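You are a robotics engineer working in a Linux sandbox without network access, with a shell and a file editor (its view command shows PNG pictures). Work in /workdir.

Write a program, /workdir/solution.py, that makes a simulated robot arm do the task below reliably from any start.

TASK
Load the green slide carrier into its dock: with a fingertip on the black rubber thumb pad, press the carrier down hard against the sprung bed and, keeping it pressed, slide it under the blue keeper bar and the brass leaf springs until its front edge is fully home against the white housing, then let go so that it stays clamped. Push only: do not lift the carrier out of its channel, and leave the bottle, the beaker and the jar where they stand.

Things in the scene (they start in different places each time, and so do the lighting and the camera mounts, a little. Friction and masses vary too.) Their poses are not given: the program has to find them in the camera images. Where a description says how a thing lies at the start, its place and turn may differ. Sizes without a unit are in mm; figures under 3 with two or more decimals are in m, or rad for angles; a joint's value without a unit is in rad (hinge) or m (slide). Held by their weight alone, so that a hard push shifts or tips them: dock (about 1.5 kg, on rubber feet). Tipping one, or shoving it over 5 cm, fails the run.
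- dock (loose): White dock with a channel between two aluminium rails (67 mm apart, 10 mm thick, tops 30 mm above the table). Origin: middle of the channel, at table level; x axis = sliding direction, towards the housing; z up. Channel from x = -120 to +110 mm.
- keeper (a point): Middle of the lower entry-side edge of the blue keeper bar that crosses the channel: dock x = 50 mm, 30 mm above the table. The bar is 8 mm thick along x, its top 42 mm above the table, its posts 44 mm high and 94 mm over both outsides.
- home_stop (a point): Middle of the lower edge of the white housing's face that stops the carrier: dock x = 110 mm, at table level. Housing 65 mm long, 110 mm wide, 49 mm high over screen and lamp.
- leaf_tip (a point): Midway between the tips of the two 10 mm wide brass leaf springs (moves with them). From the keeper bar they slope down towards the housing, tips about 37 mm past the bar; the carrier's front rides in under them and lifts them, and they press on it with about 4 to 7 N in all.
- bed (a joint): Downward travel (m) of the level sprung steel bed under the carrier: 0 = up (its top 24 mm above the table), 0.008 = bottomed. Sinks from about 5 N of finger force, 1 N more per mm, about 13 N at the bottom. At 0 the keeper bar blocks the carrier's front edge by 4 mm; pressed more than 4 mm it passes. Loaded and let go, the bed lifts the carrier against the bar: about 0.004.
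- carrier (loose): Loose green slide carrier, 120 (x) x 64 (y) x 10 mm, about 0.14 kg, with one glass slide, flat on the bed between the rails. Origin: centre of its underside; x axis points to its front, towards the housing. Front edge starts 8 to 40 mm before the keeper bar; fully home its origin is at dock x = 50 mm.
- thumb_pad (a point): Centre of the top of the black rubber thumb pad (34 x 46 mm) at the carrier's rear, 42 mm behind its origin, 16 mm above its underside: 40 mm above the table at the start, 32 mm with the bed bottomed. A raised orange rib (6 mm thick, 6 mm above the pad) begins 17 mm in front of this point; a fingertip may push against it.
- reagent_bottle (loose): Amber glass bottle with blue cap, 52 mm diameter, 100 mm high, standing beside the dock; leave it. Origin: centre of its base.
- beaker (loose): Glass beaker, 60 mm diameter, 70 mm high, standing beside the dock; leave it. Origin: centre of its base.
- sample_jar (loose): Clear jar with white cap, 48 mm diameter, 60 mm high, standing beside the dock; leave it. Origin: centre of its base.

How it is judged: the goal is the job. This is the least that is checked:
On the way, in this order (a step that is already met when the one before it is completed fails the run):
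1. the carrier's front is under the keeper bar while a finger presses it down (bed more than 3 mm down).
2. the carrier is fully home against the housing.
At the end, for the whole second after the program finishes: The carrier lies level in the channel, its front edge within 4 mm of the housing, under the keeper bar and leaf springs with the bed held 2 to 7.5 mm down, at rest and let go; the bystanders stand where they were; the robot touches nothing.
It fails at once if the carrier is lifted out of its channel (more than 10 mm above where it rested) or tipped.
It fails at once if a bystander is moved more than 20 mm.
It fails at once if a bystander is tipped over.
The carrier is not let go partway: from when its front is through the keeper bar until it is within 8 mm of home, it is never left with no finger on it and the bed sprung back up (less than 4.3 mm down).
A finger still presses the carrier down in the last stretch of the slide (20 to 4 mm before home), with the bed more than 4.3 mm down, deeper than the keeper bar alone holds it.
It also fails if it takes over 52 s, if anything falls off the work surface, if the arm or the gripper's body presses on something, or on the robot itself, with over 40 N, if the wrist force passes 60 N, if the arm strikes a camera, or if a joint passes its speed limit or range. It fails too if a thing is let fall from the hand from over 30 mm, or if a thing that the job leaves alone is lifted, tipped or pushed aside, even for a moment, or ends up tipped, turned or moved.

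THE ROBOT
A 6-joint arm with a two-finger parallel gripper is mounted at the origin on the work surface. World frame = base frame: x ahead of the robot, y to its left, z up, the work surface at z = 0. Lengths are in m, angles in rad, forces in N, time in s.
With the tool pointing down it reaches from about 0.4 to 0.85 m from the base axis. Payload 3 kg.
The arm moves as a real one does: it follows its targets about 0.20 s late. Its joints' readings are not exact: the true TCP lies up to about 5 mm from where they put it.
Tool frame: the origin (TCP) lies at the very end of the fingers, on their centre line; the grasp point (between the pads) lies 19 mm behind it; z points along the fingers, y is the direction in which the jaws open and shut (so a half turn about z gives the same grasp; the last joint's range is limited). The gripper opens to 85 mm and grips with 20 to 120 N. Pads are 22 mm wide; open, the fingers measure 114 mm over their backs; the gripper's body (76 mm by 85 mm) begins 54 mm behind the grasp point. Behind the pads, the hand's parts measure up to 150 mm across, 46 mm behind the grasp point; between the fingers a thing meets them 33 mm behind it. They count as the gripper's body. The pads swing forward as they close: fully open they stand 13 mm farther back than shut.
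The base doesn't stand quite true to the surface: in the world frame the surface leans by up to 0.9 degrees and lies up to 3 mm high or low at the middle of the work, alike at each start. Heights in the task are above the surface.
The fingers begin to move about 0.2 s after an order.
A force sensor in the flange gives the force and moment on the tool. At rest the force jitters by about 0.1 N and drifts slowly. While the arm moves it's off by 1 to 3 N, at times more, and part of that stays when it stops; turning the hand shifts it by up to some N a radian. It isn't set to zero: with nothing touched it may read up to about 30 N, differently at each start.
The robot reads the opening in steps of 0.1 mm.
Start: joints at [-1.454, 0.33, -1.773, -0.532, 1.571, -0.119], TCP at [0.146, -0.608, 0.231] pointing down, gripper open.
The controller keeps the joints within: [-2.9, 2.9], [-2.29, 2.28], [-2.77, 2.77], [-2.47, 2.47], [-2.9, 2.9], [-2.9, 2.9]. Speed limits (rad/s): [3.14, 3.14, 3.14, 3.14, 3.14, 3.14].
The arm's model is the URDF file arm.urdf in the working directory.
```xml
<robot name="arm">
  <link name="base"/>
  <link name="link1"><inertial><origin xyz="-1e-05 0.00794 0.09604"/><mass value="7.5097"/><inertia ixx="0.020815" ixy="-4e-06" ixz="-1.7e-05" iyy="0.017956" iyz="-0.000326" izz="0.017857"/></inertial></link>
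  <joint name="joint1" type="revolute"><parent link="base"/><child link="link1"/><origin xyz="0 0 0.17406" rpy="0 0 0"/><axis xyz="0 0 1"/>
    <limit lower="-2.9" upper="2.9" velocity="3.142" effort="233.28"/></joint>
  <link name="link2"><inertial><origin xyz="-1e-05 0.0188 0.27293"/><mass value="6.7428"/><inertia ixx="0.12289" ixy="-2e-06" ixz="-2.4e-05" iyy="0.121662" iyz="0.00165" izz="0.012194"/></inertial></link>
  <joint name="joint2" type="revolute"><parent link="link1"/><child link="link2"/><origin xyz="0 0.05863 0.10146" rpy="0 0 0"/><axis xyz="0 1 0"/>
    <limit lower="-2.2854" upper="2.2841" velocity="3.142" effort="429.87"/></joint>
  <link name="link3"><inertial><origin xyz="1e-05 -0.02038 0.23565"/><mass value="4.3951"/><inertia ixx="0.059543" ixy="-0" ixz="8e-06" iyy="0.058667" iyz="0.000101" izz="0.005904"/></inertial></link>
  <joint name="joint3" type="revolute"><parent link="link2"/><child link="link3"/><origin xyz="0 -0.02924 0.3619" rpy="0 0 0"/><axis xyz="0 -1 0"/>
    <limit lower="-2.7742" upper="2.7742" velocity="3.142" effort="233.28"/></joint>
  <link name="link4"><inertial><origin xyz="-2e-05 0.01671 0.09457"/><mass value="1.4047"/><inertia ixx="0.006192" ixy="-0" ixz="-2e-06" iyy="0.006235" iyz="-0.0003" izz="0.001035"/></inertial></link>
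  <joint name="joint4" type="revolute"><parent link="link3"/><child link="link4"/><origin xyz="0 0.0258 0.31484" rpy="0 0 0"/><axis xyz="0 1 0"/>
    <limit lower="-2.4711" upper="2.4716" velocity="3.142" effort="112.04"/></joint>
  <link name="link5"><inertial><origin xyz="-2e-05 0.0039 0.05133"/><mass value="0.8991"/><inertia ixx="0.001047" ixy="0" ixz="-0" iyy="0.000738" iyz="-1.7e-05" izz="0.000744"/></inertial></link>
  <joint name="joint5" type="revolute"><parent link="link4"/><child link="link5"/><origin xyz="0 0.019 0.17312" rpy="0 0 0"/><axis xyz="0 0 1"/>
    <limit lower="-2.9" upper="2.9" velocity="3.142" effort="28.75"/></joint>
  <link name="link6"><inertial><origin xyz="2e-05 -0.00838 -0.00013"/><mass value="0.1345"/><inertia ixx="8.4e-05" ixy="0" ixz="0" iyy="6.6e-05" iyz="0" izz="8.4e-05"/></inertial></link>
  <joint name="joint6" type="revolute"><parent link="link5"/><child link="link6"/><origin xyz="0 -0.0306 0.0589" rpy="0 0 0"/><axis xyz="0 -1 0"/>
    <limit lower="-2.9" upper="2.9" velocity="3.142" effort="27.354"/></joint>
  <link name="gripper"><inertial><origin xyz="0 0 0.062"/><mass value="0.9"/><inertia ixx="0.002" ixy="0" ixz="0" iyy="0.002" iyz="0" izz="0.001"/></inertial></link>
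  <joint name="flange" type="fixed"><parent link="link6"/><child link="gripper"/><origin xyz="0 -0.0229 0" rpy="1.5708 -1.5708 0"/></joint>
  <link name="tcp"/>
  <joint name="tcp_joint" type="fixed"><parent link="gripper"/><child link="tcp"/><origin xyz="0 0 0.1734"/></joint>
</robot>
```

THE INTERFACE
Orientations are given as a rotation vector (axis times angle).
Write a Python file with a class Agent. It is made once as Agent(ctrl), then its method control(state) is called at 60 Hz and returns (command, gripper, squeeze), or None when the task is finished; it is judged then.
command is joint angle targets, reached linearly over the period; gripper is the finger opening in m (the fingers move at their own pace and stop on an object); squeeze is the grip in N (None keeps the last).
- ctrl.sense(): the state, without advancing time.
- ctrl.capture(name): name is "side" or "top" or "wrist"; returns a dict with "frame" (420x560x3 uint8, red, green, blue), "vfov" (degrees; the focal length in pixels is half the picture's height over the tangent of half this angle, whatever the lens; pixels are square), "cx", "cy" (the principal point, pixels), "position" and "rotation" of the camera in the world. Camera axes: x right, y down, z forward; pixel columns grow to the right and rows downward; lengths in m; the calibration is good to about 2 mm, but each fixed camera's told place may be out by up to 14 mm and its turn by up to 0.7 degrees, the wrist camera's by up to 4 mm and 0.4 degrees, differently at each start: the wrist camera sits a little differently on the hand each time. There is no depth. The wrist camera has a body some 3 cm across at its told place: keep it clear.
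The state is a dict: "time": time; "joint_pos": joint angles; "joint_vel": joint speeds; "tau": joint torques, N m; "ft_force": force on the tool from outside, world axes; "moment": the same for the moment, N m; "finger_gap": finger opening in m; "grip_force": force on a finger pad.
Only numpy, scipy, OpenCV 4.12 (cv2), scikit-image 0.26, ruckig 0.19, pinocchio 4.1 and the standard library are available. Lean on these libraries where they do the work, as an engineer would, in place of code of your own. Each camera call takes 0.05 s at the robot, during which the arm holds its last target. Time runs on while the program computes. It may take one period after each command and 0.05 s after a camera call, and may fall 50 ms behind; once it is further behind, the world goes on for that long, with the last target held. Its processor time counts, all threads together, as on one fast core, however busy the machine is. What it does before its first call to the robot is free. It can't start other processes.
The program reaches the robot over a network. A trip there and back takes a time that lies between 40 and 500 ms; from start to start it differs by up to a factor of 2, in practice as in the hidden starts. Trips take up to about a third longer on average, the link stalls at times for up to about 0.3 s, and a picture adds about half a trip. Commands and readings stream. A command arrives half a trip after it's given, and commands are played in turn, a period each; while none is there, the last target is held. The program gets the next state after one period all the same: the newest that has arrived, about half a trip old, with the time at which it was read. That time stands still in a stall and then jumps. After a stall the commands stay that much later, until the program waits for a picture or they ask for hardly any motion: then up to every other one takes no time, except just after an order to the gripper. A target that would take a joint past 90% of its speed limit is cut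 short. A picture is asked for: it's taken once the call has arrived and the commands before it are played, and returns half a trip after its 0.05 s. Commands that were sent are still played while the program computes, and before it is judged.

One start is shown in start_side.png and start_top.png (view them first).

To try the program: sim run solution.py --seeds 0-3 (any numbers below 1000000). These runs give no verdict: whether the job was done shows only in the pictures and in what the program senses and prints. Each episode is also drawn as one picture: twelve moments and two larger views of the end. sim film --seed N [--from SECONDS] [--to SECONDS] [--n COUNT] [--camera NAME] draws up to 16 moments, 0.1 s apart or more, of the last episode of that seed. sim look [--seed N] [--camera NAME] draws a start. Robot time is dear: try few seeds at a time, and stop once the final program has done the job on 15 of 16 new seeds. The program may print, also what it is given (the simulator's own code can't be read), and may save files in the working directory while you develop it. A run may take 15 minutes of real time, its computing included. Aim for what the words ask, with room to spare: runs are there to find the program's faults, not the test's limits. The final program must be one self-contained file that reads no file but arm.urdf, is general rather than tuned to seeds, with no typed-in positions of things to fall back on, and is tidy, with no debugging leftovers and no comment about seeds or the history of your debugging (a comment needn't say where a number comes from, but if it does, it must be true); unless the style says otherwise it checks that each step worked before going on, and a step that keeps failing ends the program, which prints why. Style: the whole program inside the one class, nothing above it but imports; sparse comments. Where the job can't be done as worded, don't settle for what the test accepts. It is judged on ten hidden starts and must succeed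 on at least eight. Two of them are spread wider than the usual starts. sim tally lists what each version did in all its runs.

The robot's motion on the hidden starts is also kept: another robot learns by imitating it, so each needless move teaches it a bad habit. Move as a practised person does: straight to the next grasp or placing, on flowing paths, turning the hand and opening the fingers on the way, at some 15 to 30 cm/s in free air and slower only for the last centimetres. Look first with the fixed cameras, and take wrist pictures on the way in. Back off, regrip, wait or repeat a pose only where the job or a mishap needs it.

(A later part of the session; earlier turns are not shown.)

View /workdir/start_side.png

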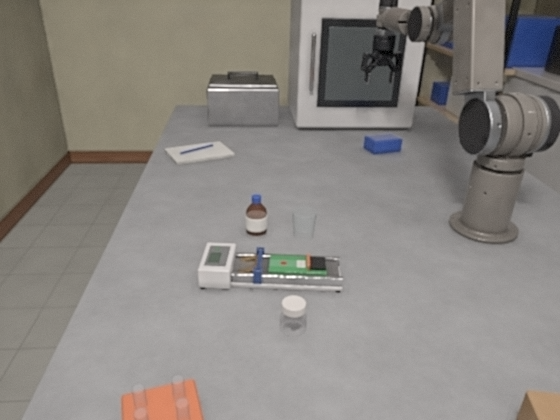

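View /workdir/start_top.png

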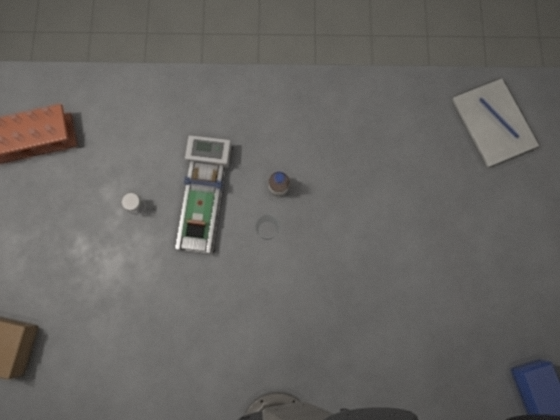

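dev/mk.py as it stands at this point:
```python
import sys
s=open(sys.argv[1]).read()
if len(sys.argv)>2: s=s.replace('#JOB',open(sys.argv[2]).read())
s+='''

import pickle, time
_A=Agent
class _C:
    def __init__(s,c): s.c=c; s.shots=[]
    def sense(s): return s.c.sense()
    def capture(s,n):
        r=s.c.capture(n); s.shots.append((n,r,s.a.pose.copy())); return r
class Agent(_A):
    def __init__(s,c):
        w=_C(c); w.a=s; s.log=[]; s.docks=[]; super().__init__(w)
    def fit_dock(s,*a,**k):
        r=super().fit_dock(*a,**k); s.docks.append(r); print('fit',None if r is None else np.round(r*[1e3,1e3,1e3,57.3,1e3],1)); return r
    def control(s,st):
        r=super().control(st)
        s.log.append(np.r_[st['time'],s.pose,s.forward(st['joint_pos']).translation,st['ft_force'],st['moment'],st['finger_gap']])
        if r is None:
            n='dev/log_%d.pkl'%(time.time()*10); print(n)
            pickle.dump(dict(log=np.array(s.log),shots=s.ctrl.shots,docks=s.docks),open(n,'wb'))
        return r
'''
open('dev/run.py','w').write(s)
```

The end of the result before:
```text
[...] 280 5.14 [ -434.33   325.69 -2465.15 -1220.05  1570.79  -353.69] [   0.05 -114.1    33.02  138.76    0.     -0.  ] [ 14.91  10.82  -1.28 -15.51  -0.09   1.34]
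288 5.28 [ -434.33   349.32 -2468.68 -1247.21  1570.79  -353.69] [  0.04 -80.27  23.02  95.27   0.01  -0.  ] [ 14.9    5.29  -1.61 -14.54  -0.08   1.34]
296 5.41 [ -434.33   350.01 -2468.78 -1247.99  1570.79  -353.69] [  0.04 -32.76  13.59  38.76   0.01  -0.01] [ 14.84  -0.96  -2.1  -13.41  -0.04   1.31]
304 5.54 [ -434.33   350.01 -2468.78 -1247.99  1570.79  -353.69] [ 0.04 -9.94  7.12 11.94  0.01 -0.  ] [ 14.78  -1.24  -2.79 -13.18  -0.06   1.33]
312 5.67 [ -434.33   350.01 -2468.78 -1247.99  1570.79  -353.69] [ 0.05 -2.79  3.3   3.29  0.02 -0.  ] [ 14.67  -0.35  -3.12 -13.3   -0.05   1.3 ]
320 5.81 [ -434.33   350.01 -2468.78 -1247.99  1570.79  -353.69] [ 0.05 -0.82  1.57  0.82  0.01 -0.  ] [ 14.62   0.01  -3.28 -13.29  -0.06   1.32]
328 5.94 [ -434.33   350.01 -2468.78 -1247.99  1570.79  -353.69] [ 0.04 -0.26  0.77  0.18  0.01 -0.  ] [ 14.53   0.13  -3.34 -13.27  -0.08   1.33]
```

```bash
cd /workdir; sed -i "s/st\['finger_gap'\]\])/st['finger_gap'],s.joints if r is None else r[0],st['joint_pos'],st['tau']])/" dev/mk.py
cat > dev/job_exp.txt <<'E'
    def job(self):
        dock = self.find_dock(self.look("top"))
        goal=self.over_pad(dock,0.025,0.19)
        yield from self.glide(goal)
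        v=self.look("wrist"); dock=self.fit_dock(v,self.find_dock(v),self.EDGES)
        yield from self.glide(self.over_pad(dock,-.002,0.10),self.over_pad(dock,-.002,0.050),end_speed=0.01)
        for i in range(40): yield self.pose-(0,0,.005*self.DT,0)
        zero=np.mean(self.forces,0); A=self.axes(dock)
        F=lambda: (np.mean(self.forces,0)-zero)@A
        while F()[2]<3.5: yield self.pose-(0,0,.006*self.DT,0)
        z=self.forward(self.state['joint_pos']).translation[2]-.0055
        while self.pose[2]>z: yield self.pose-(0,0,.006*self.DT,0)
        for i in range(40): yield self.pose
        for d,n in [(.012,240),(0,60),(-.012,180),(0,40)]:
            for i in range(n): yield self.pose+np.r_[A[:,0]*d,0]*self.DT
        for i in range(30): yield self.pose+(0,0,.04*self.DT,0)
        for i in range(40): yield self.pose
        for d,n in [(.012,120),(0,40)]:
            for i in range(n): yield self.pose+np.r_[A[:,0]*d,0]*self.DT
E
python dev/mk.py dev/base.py dev/job_exp.txt; sim run dev/run.py --seeds 2,4 || sim run dev/run.py --seeds 3-4
```

```text
seed 2: ran (21.02 s)
  peaks (forces smoothed over 0.04 s; joint_speed as a share of its limit): {'wrist_N': 15.88, 'joint_speed': 0.44}
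  printed:
    fit [ 471.  -151.     0.5  -21.1  -31.3]
    dev/log_17992137437.pkl
seed 4: ran (21.19 s)
  peaks (forces smoothed over 0.04 s; joint_speed as a share of its limit): {'wrist_N': 20.04, 'joint_speed': 0.21}
  printed:
    fit [635.7   4.1   1.4 -21.3 -31.9]
    dev/log_17992137443.pkl
seed 2 drawn, picture: /workdir/pics/film_8_2.png
seed 4 drawn, picture: /workdir/pics/film_8_4.png
2 run
```

```bash
cd /workdir; cat > dev/showj.py <<'E'
import pickle,sys,numpy as np, pinocchio as pin
np.set_printoptions(precision=1,suppress=True,linewidth=220,formatter={'float':lambda x:'%6.1f'%x})
m=pin.buildModelFromUrdf('arm.urdf'); D=m.createData(); fid=m.getFrameId('tcp')
o=pickle.load(open(sys.argv[1],'rb')); L=o['log']; d=o['docks'][0]; c,s=np.cos(d[3]),np.sin(d[3]); A=np.array([[c,-s,0],[s,c,0],[0,0,1]])
cmd=(L[:,1:4]-d[:3])@A*1e3; act=(L[:,5:8]-d[:3])@A*1e3
i0=np.argmax(act[:,2]<48); Fw=(L[:,8:11]-L[i0-5:i0,8:11].mean(0)); F=Fw@A
qc,q,tau=L[:,15:21],L[:,21:27],L[:,27:33]
for i in range(i0-30,len(L),int(sys.argv[2])):
    J=pin.computeFrameJacobian(m,D,q[i],fid,pin.LOCAL_WORLD_ALIGNED)[:3]
    fr=tau[i]-pin.computeGeneralizedGravity(m,D,q[i])+J.T@Fw[i-2:i+3].mean(0)
    print('%4d'%i,cmd[i,[0,2]],act[i],F[i],'|c',(qc[i]-qc[i0])[:4]*1e3,'|e',(qc[i]-q[i])*1e3,'|f',fr[:4])
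E
python dev/showj.py dev/log_17992137437.pkl 12;python dev/showj.py dev/log_17992137443.pkl 12
```

```text
 227 [ -75.3   48.9] [ -72.0    3.2   54.4] [   0.2   -0.6   -0.8] |c [   0.0  -14.1   -0.0   14.1] |e [  -8.6   22.4   -7.5  -24.2   -0.0   -5.1] |f [ -16.6   26.9  -15.3   -7.3]
 239 [ -75.3   47.9] [ -74.1    1.4   50.3] [  -1.4   -0.7    0.1] |c [  -0.0   -8.6   -0.0    8.5] |e [  -3.7    9.7   -2.5   -9.7   -0.0   -2.1] |f [ -16.3   28.2  -15.5   -7.5]
 251 [ -75.3   46.9] [ -74.9    0.3   48.5] [   0.5   -0.2    0.2] |c [  -0.0   -3.0   -0.0    3.0] |e [  -1.0    7.7   -0.8   -7.5   -0.0   -0.9] |f [ -16.0   28.2  -14.9   -7.8]
 263 [ -75.3   45.8] [ -75.2    0.0   47.3] [   0.0   -0.2    0.2] |c [   0.0    3.3    0.0   -3.3] |e [  -0.1    7.9   -0.2   -7.8   -0.0   -0.4] |f [ -16.0   28.4  -15.1   -7.8]
 275 [ -75.3   44.6] [ -75.3   -0.0   46.2] [   0.0   -0.1   -0.9] |c [   0.0   10.0    0.1   -9.9] |e [   0.0    8.6   -0.0   -8.5   -0.0   -0.2] |f [ -16.1   28.6  -15.0   -7.7]
 287 [ -75.3   43.4] [ -75.3   -0.0   44.9] [  -0.6   -0.1   -0.9] |c [   0.0   16.6    0.2  -16.4] |e [   0.0    8.4    0.1   -8.3   -0.0   -0.1] |f [ -16.2   28.8  -15.3   -7.5]
 299 [ -75.3   42.2] [ -75.4   -0.0   43.7] [  -0.7   -1.4   -0.1] |c [  -0.0   23.2    0.3  -22.9] |e [   0.0    8.7    0.2   -8.5   -0.0   -0.0] |f [ -16.3   28.7  -15.0   -7.6]
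 311 [ -75.3   41.0] [ -75.4    0.0   42.5] [  -1.3   -0.7    0.2] |c [  -0.0   29.9    0.4  -29.4] |e [   0.0    8.7    0.3   -8.5   -0.0   -0.0] |f [ -16.1   28.8  -14.7   -7.5]
 323 [ -75.3   39.8] [ -75.5    0.0   41.2] [  -1.1   -1.2   -0.1] |c [   0.0   36.5    0.6  -35.9] |e [   0.0    8.4    0.5   -8.2   -0.0   -0.0] |f [ -16.2   28.8  -13.6   -7.5]
 335 [ -75.3   38.6] [ -75.4    0.0   40.2] [  -2.5   -1.1    5.5] |c [   0.0   43.1    0.8  -42.3] |e [   0.0    8.8    0.7   -7.9   -0.0    0.0] |f [ -16.2   28.6  -11.5   -7.4]
 347 [ -75.3   37.4] [ -75.4    0.0   39.1] [  -1.8   -0.5    6.5] |c [  -0.0   49.7    1.0  -48.7] |e [   0.0    9.0    0.9   -7.6   -0.0    0.0] |f [ -15.9   28.5  -10.2   -7.5]
 359 [ -75.3   36.2] [ -75.4    0.0   38.0] [  -0.6   -0.4    7.2] |c [  -0.0   56.3    1.2  -55.1] |e [   0.0    9.0    1.1   -7.3   -0.0    0.0] |f [ -15.8   28.4   -8.7   -7.5]
 371 [ -75.3   35.0] [ -75.4    0.0   36.8] [   0.7   -0.5    7.8] |c [  -0.0   63.0    1.5  -61.5] |e [   0.0    9.1    1.3   -6.9   -0.1    0.0] |f [ -16.0   28.4   -7.1   -7.5]
 383 [ -75.3   34.6] [ -75.5    0.0   35.7] [   1.0   -0.3    8.6] |c [   0.0   65.2    1.6  -63.6] |e [   0.0    4.9    1.4   -2.3   -0.1    0.0] |f [ -16.0   28.3   -5.8   -7.2]
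 395 [ -75.3   34.6] [ -75.5    0.0   35.1] [   2.3    0.5    9.6] |c [   0.0   65.2    1.6  -63.6] |e [   0.0    1.3    1.4    1.4   -0.1    0.0] |f [ -15.7   27.9   -4.8   -7.2]
 407 [ -75.3   34.6] [ -75.5    0.0   35.0] [   2.2    0.4    9.8] |c [   0.0   65.2    1.6  -63.6] |e [   0.0    0.7    1.4    2.0   -0.1    0.0] |f [ -15.8   27.9   -4.7   -7.3]
 419 [ -74.5   34.6] [ -75.5    0.0   35.0] [   2.2    0.2    9.9] |c [   0.2   64.9    4.2  -60.7] |e [   0.2    0.3    4.0    5.0   -0.1    0.2] |f [ -15.7   27.9   -4.7   -7.3]
 431 [ -72.1   34.6] [ -75.5    0.0   35.0] [   1.7    0.5   10.1] |c [   0.8   64.1   11.9  -52.2] |e [   0.9   -0.5   11.7   13.4   -0.1    0.8] |f [ -14.7   25.9    4.5   -3.0]
 443 [ -69.7   34.6] [ -74.7   -0.1   35.3] [  -3.1   -0.7    9.9] |c [   1.5   63.4   19.6  -43.9] |e [   1.5   -1.2   17.8   21.7   -0.0    1.5] |f [ -13.1   22.8   14.8    9.8]
 455 [ -67.3   34.6] [ -72.6   -0.3   34.9] [  -4.2   -0.9    9.0] |c [   2.1   62.9   27.3  -35.6] |e [   2.1   -1.7   18.2   21.7   -0.0    2.1] |f [ -11.0   19.1   14.1    8.2]
 467 [ -64.9   34.6] [ -70.2   -0.6   34.7] [  -3.4   -1.3   10.3] |c [   2.7   62.4   35.0  -27.5] |e [   2.7   -2.1   17.9   21.2   -0.0    2.7] |f [  -9.0   15.1   14.4    8.0]
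 479 [ -62.5   34.6] [ -68.0   -0.8   34.5] [  -4.2   -0.8    9.8] |c [   3.3   62.1   42.7  -19.4] |e [   3.3   -2.5   18.2   21.5   -0.0    3.3] |f [  -6.9   12.9   14.1    8.2]
 491 [ -60.1   34.6] [ -65.7   -1.1   34.3] [  -3.4   -0.7   10.5] |c [   3.9   61.9   50.4  -11.5] |e [   3.9   -2.7   18.2   21.4   -0.0    3.9] |f [  -4.9   10.5   14.5    8.0]
 503 [ -57.7   34.6] [ -63.3   -1.3   34.2] [  -3.7   -1.2   10.0] |c [   4.5   61.8   58.1   -3.6] |e [   4.5   -2.8   18.2   21.2   -0.0    4.5] |f [  -3.1    9.2   14.3    8.1]
 515 [ -55.3   34.6] [ -61.0   -1.5   33.9] [  -4.6    4.3   10.6] |c [   5.1   61.7   65.8    4.1] |e [   5.0   -2.9   18.2   20.6   -0.3    5.1] |f [   1.4    8.5   14.7    8.0]
 527 [ -52.9   34.6] [ -58.9   -1.7   33.8] [  -6.5    8.5   11.0] |c [   5.6   61.8   73.6   11.8] |e [   5.6   -2.8   18.8   20.6   -0.4    5.6] |f [   4.8    8.7   14.6    8.1]
 539 [ -50.5   34.6] [ -56.5   -2.0   33.8] [  -6.1    6.9   10.4] |c [   6.2   62.0   81.3   19.3] |e [   6.2   -2.6   18.7   20.5   -0.4    6.2] |f [   6.5    9.2   14.3    8.2]
 551 [ -48.1   34.6] [ -54.0   -2.2   33.8] [  -6.9    8.4   11.1] |c [   6.8   62.2   89.0   26.8] |e [   6.7   -2.4   18.8   20.4   -0.4    6.8] |f [   8.5    9.9   14.4    8.1]
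 563 [ -45.7   34.6] [ -51.5   -2.5   33.9] [  -6.6    7.2   11.0] |c [   7.3   62.5   96.7   34.2] |e [   7.3   -2.1   18.4   19.9   -0.4    7.3] |f [  10.4   11.5   14.1    8.2]
 575 [ -43.3   34.6] [ -49.3   -2.8   34.0] [  -6.7    7.9   10.5] |c [   7.9   62.9  104.5   41.5] |e [   7.8   -1.7   19.5   20.9   -0.4    7.9] |f [  11.9   12.9   14.1    8.1]
 587 [ -40.9   34.6] [ -47.6   -3.0   34.1] [  -6.3    7.2   10.6] |c [   8.4   63.4  112.2   48.8] |e [   8.4   -1.2   21.8   22.8   -0.4    8.4] |f [  13.4   14.8   14.3    8.1]
 599 [ -38.5   34.6] [ -45.2   -3.2   34.2] [  -6.2    8.0   10.1] |c [   9.0   64.0  120.0   56.0] |e [   8.9   -0.6   22.2   23.2   -0.4    7.7] |f [  15.1   17.6   14.5    8.2]
 611 [ -36.1   34.6] [ -42.7   -3.5   34.4] [  -6.1    6.8   10.4] |c [   9.5   64.6  127.7   63.1] |e [   9.5    0.0   22.4   23.1   -0.3    8.3] |f [  17.0   20.8   14.5    8.1]
 623 [ -33.7   34.6] [ -40.1   -3.8   34.6] [  -6.0    7.6    9.7] |c [  10.0   65.3  135.5   70.2] |e [  10.0    0.7   22.4   23.0   -0.4    7.5] |f [  18.6   24.5   14.5    8.2]
 635 [ -31.3   34.6] [ -37.4   -3.7   35.0] [  -4.8    3.7    9.6] |c [  10.6   66.1  143.2   77.1] |e [   9.6    1.5   22.1   23.0   -0.2    8.1] |f [  14.7   28.4   14.4    8.1]
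 647 [ -28.9   34.6] [ -34.9   -3.7   35.3] [  -4.6    3.3    9.6] |c [  11.1   66.9  151.0   84.1] |e [   9.5    2.3   22.2   22.8   -0.2    7.7] |f [  14.6   33.0   14.7    8.0]
 659 [ -27.3   34.6] [ -32.6   -3.7   35.2] [  -5.0    4.1   10.4] |c [  11.4   67.5  156.2   88.7] |e [   9.3    1.9   19.6   20.5   -0.2    7.7] |f [  14.8   28.4   14.5    8.1]
 671 [ -27.3   34.6] [ -30.2   -3.7   35.0] [  -5.3    4.9   10.2] |c [  11.4   67.5  156.2   88.7] |e [   8.7    0.8   11.8   13.5   -0.3    7.7] |f [  14.6   28.6   14.1    8.0]
 683 [ -27.3   34.6] [ -29.3   -3.7   35.0] [  -6.0    5.0    9.6] |c [  11.4   67.5  156.2   88.7] |e [   8.5    0.5    9.0   11.0   -0.3    6.5] |f [  14.9   28.8   14.0    8.1]
 695 [ -27.3   34.6] [ -29.2   -3.7   35.0] [  -5.1    4.6    9.6] |c [  11.4   67.5  156.2   88.7] |e [   8.4    0.4    8.5   10.5   -0.3    6.5] |f [  14.8   28.7   14.3    8.1]
 707 [ -27.3   34.6] [ -29.2   -3.7   35.0] [  -5.3    4.7   10.0] |c [  11.4   67.5  156.2   88.7] |e [   8.4    0.4    8.4   10.4   -0.3    6.5] |f [  14.7   28.6   14.3    8.0]
 719 [ -28.1   34.6] [ -29.2   -3.7   35.0] [  -5.2    4.9    9.7] |c [  11.2   67.2  153.6   86.4] |e [   8.3    0.1    5.8    8.2   -0.3    6.4] |f [  14.8   28.7   14.3    8.0]
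 731 [ -30.5   34.6] [ -29.2   -3.7   35.0] [  -5.6    4.8    9.7] |c [  10.7   66.4  145.8   79.5] |e [   7.7   -0.7   -2.0    1.2   -0.3    5.8] |f [  14.0   26.4    4.9    4.6]
 743 [ -32.9   34.6] [ -29.2   -3.7   35.0] [  -5.4    4.5    9.7] |c [  10.2   65.6  138.1   72.5] |e [   7.2   -1.5   -9.7   -5.7   -0.3    5.3] |f [  12.2   21.2  -17.3   -5.1]
 755 [ -35.3   34.6] [ -30.7   -3.5   35.0] [   2.2    0.2   10.2] |c [   9.7   64.8  130.3   65.5] |e [   6.7   -2.2  -12.2   -7.0   -0.1    4.8] |f [   8.5   14.8  -15.7   -7.2]
 767 [ -37.7   34.6] [ -33.3   -3.3   34.7] [   2.4   -1.3    9.7] |c [   9.1   64.2  122.5   58.4] |e [   6.2   -2.9  -12.2   -7.1   -0.0    4.3] |f [   5.8   10.3  -15.5   -7.3]
 779 [ -40.1   34.6] [ -35.9   -3.0   34.4] [   2.3   -1.8   10.2] |c [   8.6   63.6  114.8   51.2] |e [   5.7   -3.5  -12.2   -7.2   -0.0    3.7] |f [   3.8    6.2  -15.5   -7.2]
 791 [ -42.5   34.6] [ -38.4   -2.7   34.1] [   2.7   -2.2   10.4] |c [   8.1   63.1  107.1   44.0] |e [   5.1   -4.0  -12.2   -7.2   -0.0    3.2] |f [   1.9    2.3  -15.3   -7.4]
 803 [ -44.9   34.6] [ -40.9   -2.5   33.9] [   2.7   -1.6   10.3] |c [   7.5   62.6   99.3   36.7] |e [   4.6   -4.4  -12.2   -7.2   -0.0    2.6] |f [   0.4   -0.8  -15.3   -7.3]
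 815 [ -47.3   34.6] [ -43.4   -2.2   33.7] [   3.1   -1.4   10.9] |c [   7.0   62.3   91.6   29.3] |e [   4.0   -4.8  -12.2   -7.3   -0.0    2.1] |f [  -1.4   -3.6  -15.0   -7.4]
 827 [ -49.7   34.6] [ -45.9   -1.9   33.6] [   2.5   -2.0   10.3] |c [   6.4   62.0   83.9   21.8] |e [   3.5   -5.0  -12.2   -7.4   -0.0    1.5] |f [  -3.3   -5.5  -15.4   -7.2]
 839 [ -52.1   34.6] [ -48.4   -1.7   33.4] [   2.9   -1.3   11.0] |c [   5.8   61.8   76.1   14.3] |e [   2.9   -5.2  -12.2   -7.5   -0.0    0.9] |f [  -5.0   -7.6  -15.1   -7.4]
 851 [ -54.5   34.6] [ -50.9   -1.4   33.4] [   3.2   -1.3   11.7] |c [   5.3   61.7   68.4    6.7] |e [   2.3   -5.3  -12.2   -7.6   -0.0    0.4] |f [  -7.0   -8.8  -15.0   -7.4]
 863 [ -56.9   34.6] [ -53.3   -1.2   33.3] [   3.1   -0.8   11.6] |c [   4.7   61.7   60.7   -1.1] |e [   1.8   -5.3  -12.2   -7.7   -0.0   -0.2] |f [  -8.7   -9.4  -15.2   -7.4]
 875 [ -59.3   34.6] [ -55.8   -0.9   33.3] [   2.4   -2.0   10.9] |c [   4.1   61.8   53.0   -8.9] |e [   1.2   -5.2  -11.9   -7.5   -0.0   -0.8] |f [ -11.1   -9.0  -15.4   -7.2]
 887 [ -61.7   34.6] [ -58.1   -0.7   33.4] [   2.8   -2.9   11.4] |c [   3.5   62.0   45.3  -16.8] |e [   0.6   -5.0  -12.3   -7.8    0.1   -1.4] |f [ -13.7   -8.7  -15.4   -7.2]
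 899 [ -63.3   34.6] [ -60.4   -0.6   33.5] [   3.3   -5.2   10.8] |c [   3.1   62.2   40.1  -22.1] |e [   0.6   -4.9   -9.8   -5.3    0.2   -0.5] |f [ -16.5   -7.4  -15.4   -7.2]
 911 [ -63.3   34.6] [ -62.1   -0.5   33.6] [   4.9   -8.4   11.1] |c [   3.1   62.2   40.1  -22.1] |e [   0.6   -4.8   -4.0    1.0    0.3   -0.5] |f [ -18.8   -7.0  -14.7   -7.2]
 923 [ -63.3   34.6] [ -62.5   -0.5   33.7] [   4.3   -9.4   11.4] |c [   3.1   62.2   40.1  -22.1] |e [   0.7   -4.8   -2.6    2.6    0.4   -0.5] |f [ -19.4   -7.0  -15.0   -7.3]
 935 [ -63.3   34.6] [ -62.5   -0.4   33.7] [   5.0   -9.6   10.5] |c [   3.1   62.2   40.1  -22.1] |e [   0.7   -4.8   -2.4    2.8    0.4   -0.5] |f [ -19.6   -6.8  -14.9   -7.3]
 947 [ -63.3   42.6] [ -62.6   -0.4   33.9] [   1.2   -7.4    9.2] |c [   3.1   20.8   38.9   18.1] |e [   0.6  -45.7   -3.4   42.9    0.3   -0.5] |f [ -18.9  -32.8  -15.2    1.2]
 959 [ -63.3   50.6] [ -62.3   -0.4   39.5] [   1.3   -5.1    3.4] |c [   3.1  -20.7   38.7   59.4] |e [   0.6  -61.1   -1.8   62.3    0.2   -0.5] |f [ -17.2  -30.1  -15.4    8.8]
 971 [ -63.3   54.6] [ -63.3   -0.2   47.3] [  -0.2   -0.7   -1.4] |c [   3.1  -41.4   38.9   80.4] |e [   0.6  -37.3   -0.1   36.7   -0.0   -0.5] |f [ -14.3  -29.9  -15.6    8.7]
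 983 [ -63.3   54.6] [ -63.1   -0.3   53.2] [  -1.8   -0.8   -1.5] |c [   3.1  -41.4   38.9   80.4] |e [   0.6   -7.5   -0.1    7.9   -0.0    0.6] |f [ -12.8  -26.2  -16.2    8.2]
 995 [ -63.3   54.6] [ -63.2   -0.2   54.3] [  -0.5   -1.6   -1.8] |c [   3.1  -41.4   38.9   80.4] |e [   0.5   -1.6   -0.1    1.9   -0.0    0.6] |f [ -11.8  -27.0  -16.1    8.2]
1007 [ -62.9   54.6] [ -63.3   -0.2   54.6] [  -0.8   -1.5   -1.7] |c [   3.2  -41.2   40.2   81.5] |e [   0.7   -0.1    1.2    1.5   -0.0    0.7] |f [ -10.3  -27.2  -16.3    8.2]
1019 [ -60.5   54.6] [ -63.5   -0.2   54.4] [  -0.9   -1.3   -1.5] |c [   3.8  -40.2   48.0   88.2] |e [   1.2    1.1    8.9    7.2   -0.0    1.3] |f [  -8.0  -26.0  -10.6    8.4]
1031 [ -58.1   54.6] [ -64.5   -0.1   53.3] [  -1.1   -0.8   -1.6] |c [   4.4  -39.1   55.7   94.8] |e [   1.8    2.2   16.7    9.0   -0.0    1.9] |f [  -4.0  -19.1   18.1    8.4]
1043 [ -55.7   54.6] [ -60.3   -0.6   54.5] [  -0.7   -1.3   -0.7] |c [   5.0  -38.0   63.4  101.4] |e [   2.4    3.3   13.8    9.2   -0.0    2.5] |f [   1.4   -6.9   14.6    8.1]
1055 [ -53.3   54.6] [ -56.6   -1.0   55.5] [  -1.7   -0.9   -0.8] |c [   5.5  -36.7   71.2  107.9] |e [   3.0    4.6   11.9    9.1   -0.0    3.1] |f [   8.5   11.6   14.3    8.3]
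1067 [ -50.9   54.6] [ -53.4   -1.3   56.2] [  -0.5   -1.5    0.2] |c [   6.1  -35.4   78.9  114.3] |e [   3.6    5.7   10.8    8.8   -0.0    1.9] |f [  17.2   31.5   14.5    8.2]
1079 [ -48.5   54.6] [ -51.6   -0.5   55.2] [  -0.9   -0.8   -0.2] |c [   6.7  -34.1   86.6  120.7] |e [   2.0    3.4   10.9    8.9   -0.0    1.1] |f [  14.8   28.4   14.8    8.0]
1091 [ -46.1   54.6] [ -49.3   -0.1   54.7] [  -1.7   -1.3   -0.9] |c [   7.2  -32.7   94.4  127.0] |e [   1.0    2.3   10.5    8.6   -0.0    0.4] |f [  14.7   28.8   14.3    8.2]
1103 [ -43.7   54.6] [ -47.1   -0.0   54.6] [  -1.6   -1.0   -1.3] |c [   7.8  -31.2  102.1  133.3] |e [   0.8    2.1   10.8    8.7   -0.0    0.9] |f [  14.7   29.0   14.3    8.3]
1115 [ -41.3   54.6] [ -44.7    0.0   54.6] [  -1.2   -0.7   -0.7] |c [   8.3  -29.7  109.9  139.5] |e [   0.8    2.1   10.8    8.7   -0.0    0.8] |f [  14.9   28.9   14.4    8.2]
1127 [ -39.3   54.6] [ -42.8    0.0   54.6] [  -1.6   -0.1   -1.1] |c [   8.8  -28.4  116.3  144.7] |e [   0.8    2.2   11.1    8.9   -0.0    0.6] |f [  15.1   29.1   14.1    8.4]
1139 [ -39.3   54.6] [ -40.3    0.0   54.6] [  -1.6   -0.4   -0.9] |c [   8.8  -28.4  116.3  144.7] |e [   0.2    0.6    3.1    2.5   -0.0    0.6] |f [  14.8   29.0   14.0    8.3]
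1151 [ -39.3   54.6] [ -39.5    0.0   54.6] [  -1.0   -0.9   -1.3] |c [   8.8  -28.4  116.3  144.7] |e [   0.0    0.1    0.6    0.5   -0.0   -0.6] |f [  14.7   28.9   14.3    8.1]
1163 [ -39.3   54.6] [ -39.4    0.0   54.6] [  -1.4   -0.9   -1.3] |c [   8.8  -28.4  116.3  144.7] |e [   0.0    0.0    0.1    0.1   -0.0   -0.6] |f [  14.7   29.1   14.0    8.3]
 276 [ -75.9   48.0] [ -74.6    0.3   54.3] [   0.2    1.0   -0.3] |c [   0.0   -8.3   -0.0    8.3] |e [   0.2   17.2   -4.1  -20.5   -0.0   -1.6] |f [  15.3   27.7  -15.3   -7.6]
 288 [ -75.9   47.0] [ -75.5    0.1   50.2] [  -0.6    0.5   -0.7] |c [   0.0   -5.3   -0.0    5.3] |e [   0.0    8.8   -1.4   -9.6   -0.0   -1.6] |f [  15.4   29.5  -16.0   -7.5]
 300 [ -75.9   45.9] [ -75.8    0.1   48.6] [   0.3   -0.1    0.1] |c [   0.0   -1.8   -0.0    1.8] |e [  -0.0    7.9   -0.5   -8.1   -0.0   -1.6] |f [  14.9   29.3  -15.7   -7.7]
 312 [ -75.9   44.7] [ -75.9    0.0   47.4] [   0.5    0.5   -0.3] |c [   0.0    1.8    0.0   -1.8] |e [  -0.0    8.1   -0.1   -8.1   -0.0   -1.6] |f [  15.3   29.4  -15.6   -7.7]
 324 [ -75.9   43.5] [ -75.9    0.0   46.3] [  -0.3    0.1   -0.4] |c [  -0.0    5.5    0.1   -5.4] |e [  -0.0    8.5    0.0   -8.5   -0.0   -0.3] |f [  15.2   29.7  -15.9   -7.6]
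 336 [ -75.9   42.3] [ -75.9    0.0   45.1] [   0.3    0.2   -0.6] |c [   0.0    9.2    0.1   -9.0] |e [  -0.0    8.6    0.1   -8.5   -0.0   -0.3] |f [  15.1   29.6  -15.8   -7.6]
 348 [ -75.9   41.1] [ -75.9    0.0   43.9] [  -0.0    0.3   -0.9] |c [   0.0   12.8    0.2  -12.7] |e [  -0.0    8.6    0.1   -8.5   -0.0   -0.3] |f [  15.1   29.8  -15.7   -7.6]
 360 [ -75.9   39.9] [ -75.8    0.1   42.9] [  -1.5   -0.2    5.1] |c [   0.0   16.5    0.3  -16.2] |e [  -0.0    8.9    0.2   -7.9   -0.0   -0.3] |f [  15.1   29.2  -14.4   -7.6]
 372 [ -75.9   38.7] [ -75.8    0.1   41.8] [  -2.2   -0.3    6.1] |c [   0.0   20.2    0.4  -19.8] |e [  -0.0    9.0    0.3   -7.9   -0.0   -0.3] |f [  15.2   29.1  -13.9   -7.6]
 384 [ -75.9   37.7] [ -75.8    0.1   40.6] [  -2.0   -0.0    7.6] |c [   0.0   23.3    0.5  -22.8] |e [  -0.0    8.5    0.4   -7.1   -0.1   -0.3] |f [  15.3   29.0  -13.3   -7.7]
 396 [ -75.9   37.7] [ -75.8    0.1   39.5] [  -1.9    0.6    8.2] |c [   0.0   23.3    0.5  -22.8] |e [  -0.0    4.7    0.4   -3.2   -0.1   -0.3] |f [  15.7   28.9  -12.4   -7.7]
 408 [ -75.9   37.7] [ -75.8    0.1   38.5] [  -2.7    0.5    9.6] |c [   0.0   23.3    0.5  -22.8] |e [  -0.0    1.7    0.4   -0.1   -0.1   -0.3] |f [  15.8   28.5  -12.1   -7.6]
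 420 [ -75.9   37.7] [ -75.8    0.1   38.2] [  -2.5    0.9    9.9] |c [   0.0   23.3    0.5  -22.8] |e [  -0.0    0.8    0.4    0.9   -0.1   -0.3] |f [  15.9   28.5  -11.8   -7.7]
 432 [ -73.9   37.7] [ -75.8    0.1   38.1] [  -2.0    1.2    9.5] |c [  -1.0   25.3    6.7  -18.6] |e [  -1.1    2.7    6.7    5.3   -0.1   -1.3] |f [  15.7   28.8  -10.7   -7.5]
 444 [ -71.5   37.7] [ -75.9    0.0   37.6] [   3.1    1.4    9.6] |c [  -2.3   27.8   14.3  -13.5] |e [  -2.3    4.1   14.1   10.5   -0.0   -1.2] |f [  11.4   29.1    8.6   -3.8]
 456 [ -69.1   37.7] [ -75.1    0.3   37.1] [  -2.8   -0.1    9.9] |c [  -3.5   30.3   21.9   -8.5] |e [  -3.5    4.1   18.8   15.4   -0.0   -1.8] |f [   7.9   29.0   15.5    5.4]
 468 [ -66.7   37.7] [ -72.6    1.0   37.5] [  -3.5   -0.6    9.4] |c [  -4.7   32.9   29.4   -3.4] |e [  -4.7    4.1   19.0   17.4   -0.0   -2.2] |f [   3.7   29.3   15.0    7.8]
 480 [ -64.3   37.7] [ -70.5    1.7   37.5] [  -3.2   -1.7   10.0] |c [  -5.9   35.4   37.1    1.6] |e [  -5.9    4.1   19.0   17.5    0.1   -2.0] |f [  -1.0   29.2   15.0    7.9]
 492 [ -61.9   37.7] [ -68.7    1.9   37.1] [  -6.1   -9.0   10.2] |c [  -7.1   38.0   44.7    6.7] |e [  -6.7    4.1   19.6   16.9    0.3   -1.8] |f [  -7.8   29.6   15.1    8.0]
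 504 [ -59.5   37.7] [ -66.7    2.3   36.9] [  -6.3  -10.6   10.4] |c [  -8.3   40.6   52.3   11.7] |e [  -7.8    4.1   20.0   16.7    1.2   -1.5] |f [ -13.0   29.5   15.2    7.9]
 516 [ -57.1   37.7] [ -64.6    2.9   36.9] [  -6.4  -10.8   10.6] |c [  -9.5   43.3   60.0   16.8] |e [  -9.0    4.1   20.0   16.7    1.2   -1.3] |f [ -17.0   29.5   15.1    7.9]
 528 [ -54.7   37.7] [ -62.5    3.5   36.9] [  -6.6  -10.4   10.6] |c [ -10.7   45.9   67.7   21.8] |e [ -10.2    4.2   20.4   16.9    1.2   -1.8] |f [ -20.2   29.3   15.3    7.9]
 540 [ -52.3   37.7] [ -59.8    3.5   37.1] [  -5.8   -7.1   10.5] |c [ -11.8   48.6   75.4   26.8] |e [  -9.8    4.3   20.1   17.2    1.1   -2.2] |f [ -16.2   29.4   15.1    7.9]
 552 [ -49.9   37.7] [ -57.4    3.5   37.1] [  -5.6   -7.3   10.7] |c [ -13.0   51.3   83.2   31.9] |e [  -9.8    4.4   20.1   17.2    1.1   -2.0] |f [ -16.2   29.1   15.3    7.8]
 564 [ -47.5   37.7] [ -55.0    3.4   37.1] [  -5.2   -6.9   10.8] |c [ -14.1   54.0   90.9   36.9] |e [  -9.7    4.4   20.2   17.1    1.1   -1.7] |f [ -16.2   29.2   15.5    7.8]
 576 [ -45.1   37.7] [ -52.5    3.4   37.0] [  -6.3   -8.0   10.8] |c [ -15.3   56.8   98.7   41.9] |e [  -9.6    4.3   19.9   16.9    1.1   -1.4] |f [ -16.4   29.5   15.1    8.0]
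 588 [ -42.7   37.7] [ -50.1    3.4   37.0] [  -6.6   -7.8   10.3] |c [ -16.4   59.5  106.5   47.0] |e [  -9.5    4.4   20.0   16.9    1.1   -1.2] |f [ -15.9   29.9   14.8    8.1]
 600 [ -40.3   37.7] [ -47.7    3.4   37.0] [  -7.3   -8.6   10.8] |c [ -17.5   62.3  114.4   52.0] |e [  -9.5    4.4   20.0   16.9    1.1   -2.2] |f [ -16.1   29.7   14.9    8.1]
 612 [ -37.9   37.7] [ -45.4    3.4   37.0] [  -6.8   -9.2   11.4] |c [ -18.6   65.2  122.2   57.1] |e [  -9.5    4.5   20.4   17.0    1.2   -1.9] |f [ -16.3   29.5   15.0    8.0]
 624 [ -35.5   37.7] [ -43.0    3.4   36.9] [  -6.5   -9.1   10.5] |c [ -19.7   68.0  130.1   62.1] |e [  -9.4    4.6   20.5   17.0    1.2   -1.6] |f [ -16.3   29.9   15.0    8.1]
 636 [ -33.1   37.7] [ -40.5    3.4   36.9] [  -7.0   -9.2   10.8] |c [ -20.8   70.9  138.0   67.1] |e [  -9.3    4.5   20.2   16.8    1.2   -1.3] |f [ -16.0   29.7   15.0    8.0]
 648 [ -30.7   37.7] [ -38.1    3.4   36.9] [  -6.6   -9.6   10.8] |c [ -21.9   73.7  145.9   72.2] |e [  -9.2    4.5   20.2   16.8    1.2   -1.2] |f [ -16.1   29.6   15.2    7.9]
 660 [ -28.3   37.7] [ -35.8    3.3   36.9] [  -7.1   -9.7   11.0] |c [ -23.0   76.6  153.9   77.2] |e [  -9.2    4.7   20.6   17.0    1.2   -2.1] |f [ -16.1   29.7   14.9    8.0]
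 672 [ -27.9   37.7] [ -33.4    3.3   36.8] [  -6.9   -9.8   11.0] |c [ -23.2   77.1  155.2   78.1] |e [  -8.2    2.2   13.8   12.6    1.2   -0.9] |f [ -15.9   29.4   15.0    7.9]
 684 [ -27.9   37.7] [ -32.3    3.3   36.8] [  -6.9   -9.7   10.2] |c [ -23.2   77.1  155.2   78.1] |e [  -7.7    0.9   10.3   10.4    1.2   -0.2] |f [ -16.1   29.8   14.8    8.0]
 696 [ -27.9   37.7] [ -32.1    3.3   36.8] [  -6.4  -10.0   10.6] |c [ -23.2   77.1  155.2   78.1] |e [  -7.6    0.6    9.6    9.9    1.2    0.3] |f [ -16.2   29.5   15.2    7.8]
 708 [ -27.9   37.7] [ -32.0    3.3   36.8] [  -6.9  -10.1   10.9] |c [ -23.2   77.1  155.2   78.1] |e [  -7.6    0.6    9.5    9.8    1.2    0.3] |f [ -16.2   29.6   15.2    7.8]
 720 [ -27.9   37.7] [ -32.0    3.3   36.8] [  -6.7  -10.1   10.6] |c [ -23.2   77.1  155.2   78.1] |e [  -7.6    0.6    9.5    9.8    1.2    0.3] |f [ -16.1   29.6   15.2    7.8]
 732 [ -29.9   37.7] [ -32.0    3.3   36.8] [  -6.7  -10.0   10.9] |c [ -22.3   74.7  148.6   73.9] |e [  -6.7   -1.8    2.9    5.6    1.2    1.2] |f [ -15.8   28.3   13.8    7.5]
 744 [ -32.3   37.7] [ -32.0    3.3   36.8] [  -6.6   -9.9   10.6] |c [ -21.2   71.8  140.6   68.8] |e [  -5.6   -4.7   -5.1    0.6    1.2    2.3] |f [ -12.9   15.0   -4.4    2.4]
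 756 [ -34.7   37.7] [ -32.4    3.2   36.6] [   4.9   -5.8   11.6] |c [ -20.1   68.9  132.7   63.8] |e [  -4.5   -7.6  -12.2   -4.3    1.2    3.4] |f [  -9.6   -4.7  -16.7   -7.7]
 768 [ -37.1   37.7] [ -34.7    2.7   35.3] [   4.3    0.8   16.2] |c [ -19.0   66.1  124.8   58.7] |e [  -3.5  -10.4  -13.2   -4.2    0.9    4.5] |f [  -2.5  -25.0  -15.6   -7.6]
 780 [ -39.5   37.7] [ -36.4    2.2   35.2] [   5.5    1.4   19.5] |c [ -17.9   63.3  117.0   53.7] |e [  -2.4  -11.4  -14.0   -3.1    0.9    5.6] |f [   1.3  -28.7  -15.1   -7.5]
 792 [ -41.9   37.7] [ -38.7    1.5   35.2] [   5.7    1.6   18.2] |c [ -16.8   60.5  109.1   48.7] |e [  -1.3  -11.2  -13.6   -3.0    0.9    6.7] |f [   5.1  -28.2  -15.4   -7.3]
 804 [ -44.3   37.7] [ -40.8    0.9   35.2] [   5.0    2.0   18.2] |c [ -15.7   57.7  101.3   43.6] |e [  -0.2  -11.2  -13.6   -3.0    0.9    7.8] |f [   9.1  -28.2  -15.4   -7.3]
 816 [ -46.7   37.7] [ -42.9    0.3   35.2] [   5.8    1.2   17.2] |c [ -14.5   54.9   93.5   38.6] |e [   1.0  -11.3  -13.8   -3.2    0.9    9.0] |f [  12.5  -28.2  -15.1   -7.4]
 828 [ -49.1   37.7] [ -45.1   -0.0   35.2] [   7.5    6.3   16.0] |c [ -13.4   52.2   85.8   33.5] |e [   1.7  -11.4  -13.9   -3.2    0.7    8.7] |f [  18.3  -28.6  -15.0   -7.5]
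 840 [ -51.5   37.7] [ -47.6    0.1   35.2] [   6.4    4.9   15.9] |c [ -12.2   49.5   78.0   28.5] |e [   1.5  -11.4  -13.8   -3.2    0.8    8.4] |f [  15.3  -28.0  -15.4   -7.3]
 852 [ -53.9   37.7] [ -50.0    0.1   35.2] [   6.6    4.3   16.2] |c [ -11.1   46.8   70.3   23.5] |e [   1.5  -11.4  -13.8   -3.2    0.7    8.2] |f [  15.1  -28.4  -15.1   -7.5]
 864 [ -56.3   37.7] [ -52.4    0.1   35.1] [   6.6    5.2   16.0] |c [  -9.9   44.1   62.6   18.4] |e [   1.4  -11.4  -13.7   -3.3    0.7    9.2] |f [  15.3  -28.4  -15.2   -7.4]
 876 [ -58.7   37.7] [ -55.0    0.1   35.1] [   6.6    4.7   15.3] |c [  -8.7   41.5   54.9   13.4] |e [   1.4  -11.2  -13.4   -3.1    0.7    9.1] |f [  15.0  -28.2  -15.3   -7.3]
 888 [ -61.1   37.7] [ -57.3    0.1   35.1] [   7.0    4.0   15.3] |c [  -7.5   38.9   47.2    8.3] |e [   1.4  -11.3  -13.6   -3.3    0.7    8.8] |f [  14.4  -28.1  -15.2   -7.3]
 900 [ -63.5   37.7] [ -59.7    0.1   35.1] [   6.5    5.1   14.6] |c [  -6.3   36.3   39.6    3.3] |e [   1.4  -11.3  -13.6   -3.4    0.7    8.6] |f [  15.0  -28.0  -15.3   -7.3]
 912 [ -63.9   37.7] [ -62.2    0.2   35.1] [   6.4    5.6   14.9] |c [  -6.1   35.9   38.3    2.5] |e [   0.3   -9.1   -7.0    1.0    0.7    7.3] |f [  15.2  -28.2  -15.0   -7.3]
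 924 [ -63.9   37.7] [ -63.3    0.2   35.1] [   6.6    5.3   15.6] |c [  -6.1   35.9   38.3    2.5] |e [  -0.2   -7.9   -3.5    3.2    0.7    7.3] |f [  15.1  -28.3  -14.9   -7.4]
 936 [ -63.9   37.7] [ -63.5    0.2   35.1] [   6.4    5.2   15.5] |c [  -6.1   35.9   38.3    2.5] |e [  -0.3   -7.7   -2.9    3.6    0.7    7.3] |f [  15.0  -28.4  -14.9   -7.3]
 948 [ -63.9   41.7] [ -63.5    0.2   35.1] [   6.8    5.3   15.3] |c [  -6.1   24.0   38.0   14.0] |e [  -0.4  -19.6   -3.2   15.3    0.7    7.3] |f [  15.1  -28.4  -14.8   -7.4]
 960 [ -63.9   49.7] [ -63.5    0.2   36.0] [   1.0    3.1    9.2] |c [  -6.1    0.4   37.9   37.5] |e [  -0.4  -41.0   -2.3   38.6    0.7    7.3] |f [  15.2  -30.4  -16.1    2.2]
 972 [ -63.9   57.7] [ -63.3    0.2   42.3] [   0.8    0.2    5.0] |c [  -6.1  -22.9   38.4   61.3] |e [  -0.3  -46.8   -0.3   48.7    0.9    7.3] |f [  14.0  -30.3  -16.0    8.3]
 984 [ -63.9   57.7] [ -64.2   -0.1   49.7] [   0.1   -0.0   -0.2] |c [  -6.1  -22.9   38.4   61.3] |e [  -0.3  -22.3    0.5   21.5    0.9    3.7] |f [  13.1  -29.9  -15.1    8.1]
 996 [ -63.9   57.7] [ -64.1   -0.1   56.0] [  -0.4   -0.7   -1.2] |c [  -6.1  -22.9   38.4   61.3] |e [  -0.3   -4.5    0.5    4.7    0.9    1.5] |f [  12.1  -27.9  -14.0    8.1]
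1008 [ -63.9   57.7] [ -64.2   -0.1   57.2] [  -0.8    0.1   -1.0] |c [  -6.1  -22.9   38.4   61.3] |e [  -0.3   -1.0    0.5    1.2    0.9    0.7] |f [  11.5  -28.6  -12.6    8.0]
1020 [ -62.3   57.7] [ -64.2   -0.1   57.4] [  -0.9   -0.6   -1.2] |c [  -6.9  -20.9   43.5   64.4] |e [  -1.1    1.7    5.6    3.5    0.8   -0.5] |f [  10.5  -28.7  -11.1    8.1]
1032 [ -59.9   57.7] [ -64.6   -0.2   56.9] [   0.2    0.1   -0.7] |c [  -8.1  -18.0   51.1   69.1] |e [  -2.3    4.7   13.3    6.0    0.8   -1.7] |f [   6.6  -17.1    7.8    7.9]
1044 [ -57.5   57.7] [ -62.2    0.5   58.5] [   0.6    0.5   -0.5] |c [  -9.3  -15.0   58.8   73.8] |e [  -3.5    7.7   13.9    6.3    0.9   -2.9] |f [  -1.2   12.9   15.3    7.9]
1056 [ -55.1   57.7] [ -58.9    1.8   59.9] [  -0.8    0.1   -0.2] |c [ -10.5  -11.9   66.5   78.4] |e [  -4.7    8.9   12.0    6.6   -0.4   -4.1] |f [ -11.1   30.3   15.0    8.0]
1068 [ -52.7   57.7] [ -56.8    1.8   58.5] [  -0.6   -0.0   -0.4] |c [ -11.6   -8.9   74.2   83.1] |e [  -4.8    6.0   11.3    6.5   -0.4   -3.7] |f [ -16.3   29.6   15.3    7.9]
1080 [ -50.3   57.7] [ -53.8    0.6   57.9] [  -0.4   -0.3   -0.9] |c [ -12.8   -5.8   82.0   87.8] |e [  -2.5    4.6   10.6    6.3   -0.4   -2.4] |f [ -16.2   30.2   15.0    8.1]
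1092 [ -47.9   57.7] [ -51.3    0.2   57.7] [  -0.7    0.3   -0.7] |c [ -13.9   -2.8   89.7   92.5] |e [  -1.8    4.4   10.8    6.5   -0.4   -2.0] |f [ -16.0   30.0   15.1    8.0]
1104 [ -45.5   57.7] [ -48.9    0.1   57.7] [  -1.2   -0.0   -0.5] |c [ -15.1    0.3   97.5   97.2] |e [  -1.6    4.3   10.8    6.5   -0.4   -1.7] |f [ -16.0   30.2   14.7    8.2]
1116 [ -43.1   57.7] [ -46.5    0.1   57.7] [  -0.7   -0.1   -0.1] |c [ -16.2    3.4  105.3  101.9] |e [  -1.6    4.3   10.8    6.5   -0.4   -1.6] |f [ -16.0   29.8   15.2    7.9]
1128 [ -40.7   57.7] [ -44.1    0.1   57.7] [  -0.6    0.0   -0.5] |c [ -17.3    6.6  113.1  106.6] |e [  -1.6    4.3   10.9    6.5   -0.4   -1.6] |f [ -16.2   30.0   15.2    8.0]
1140 [ -39.9   57.7] [ -41.8    0.1   57.7] [  -0.7   -0.1   -1.1] |c [ -17.7    7.6  115.7  108.1] |e [  -0.9    2.4    6.0    3.6   -0.4   -0.9] |f [ -15.9   30.2   14.9    8.2]
1152 [ -39.9   57.7] [ -40.2    0.1   57.7] [  -0.3    0.1   -0.4] |c [ -17.7    7.6  115.7  108.1] |e [  -0.1    0.4    0.9    0.6   -0.4   -0.1] |f [ -15.9   29.7   15.0    7.9]
1164 [ -39.9   57.7] [ -40.0    0.1   57.7] [  -0.9    0.6   -0.3] |c [ -17.7    7.6  115.7  108.1] |e [  -0.0    0.1    0.2    0.1   -0.4   -0.0] |f [ -15.8   29.7   15.0    7.9]
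```

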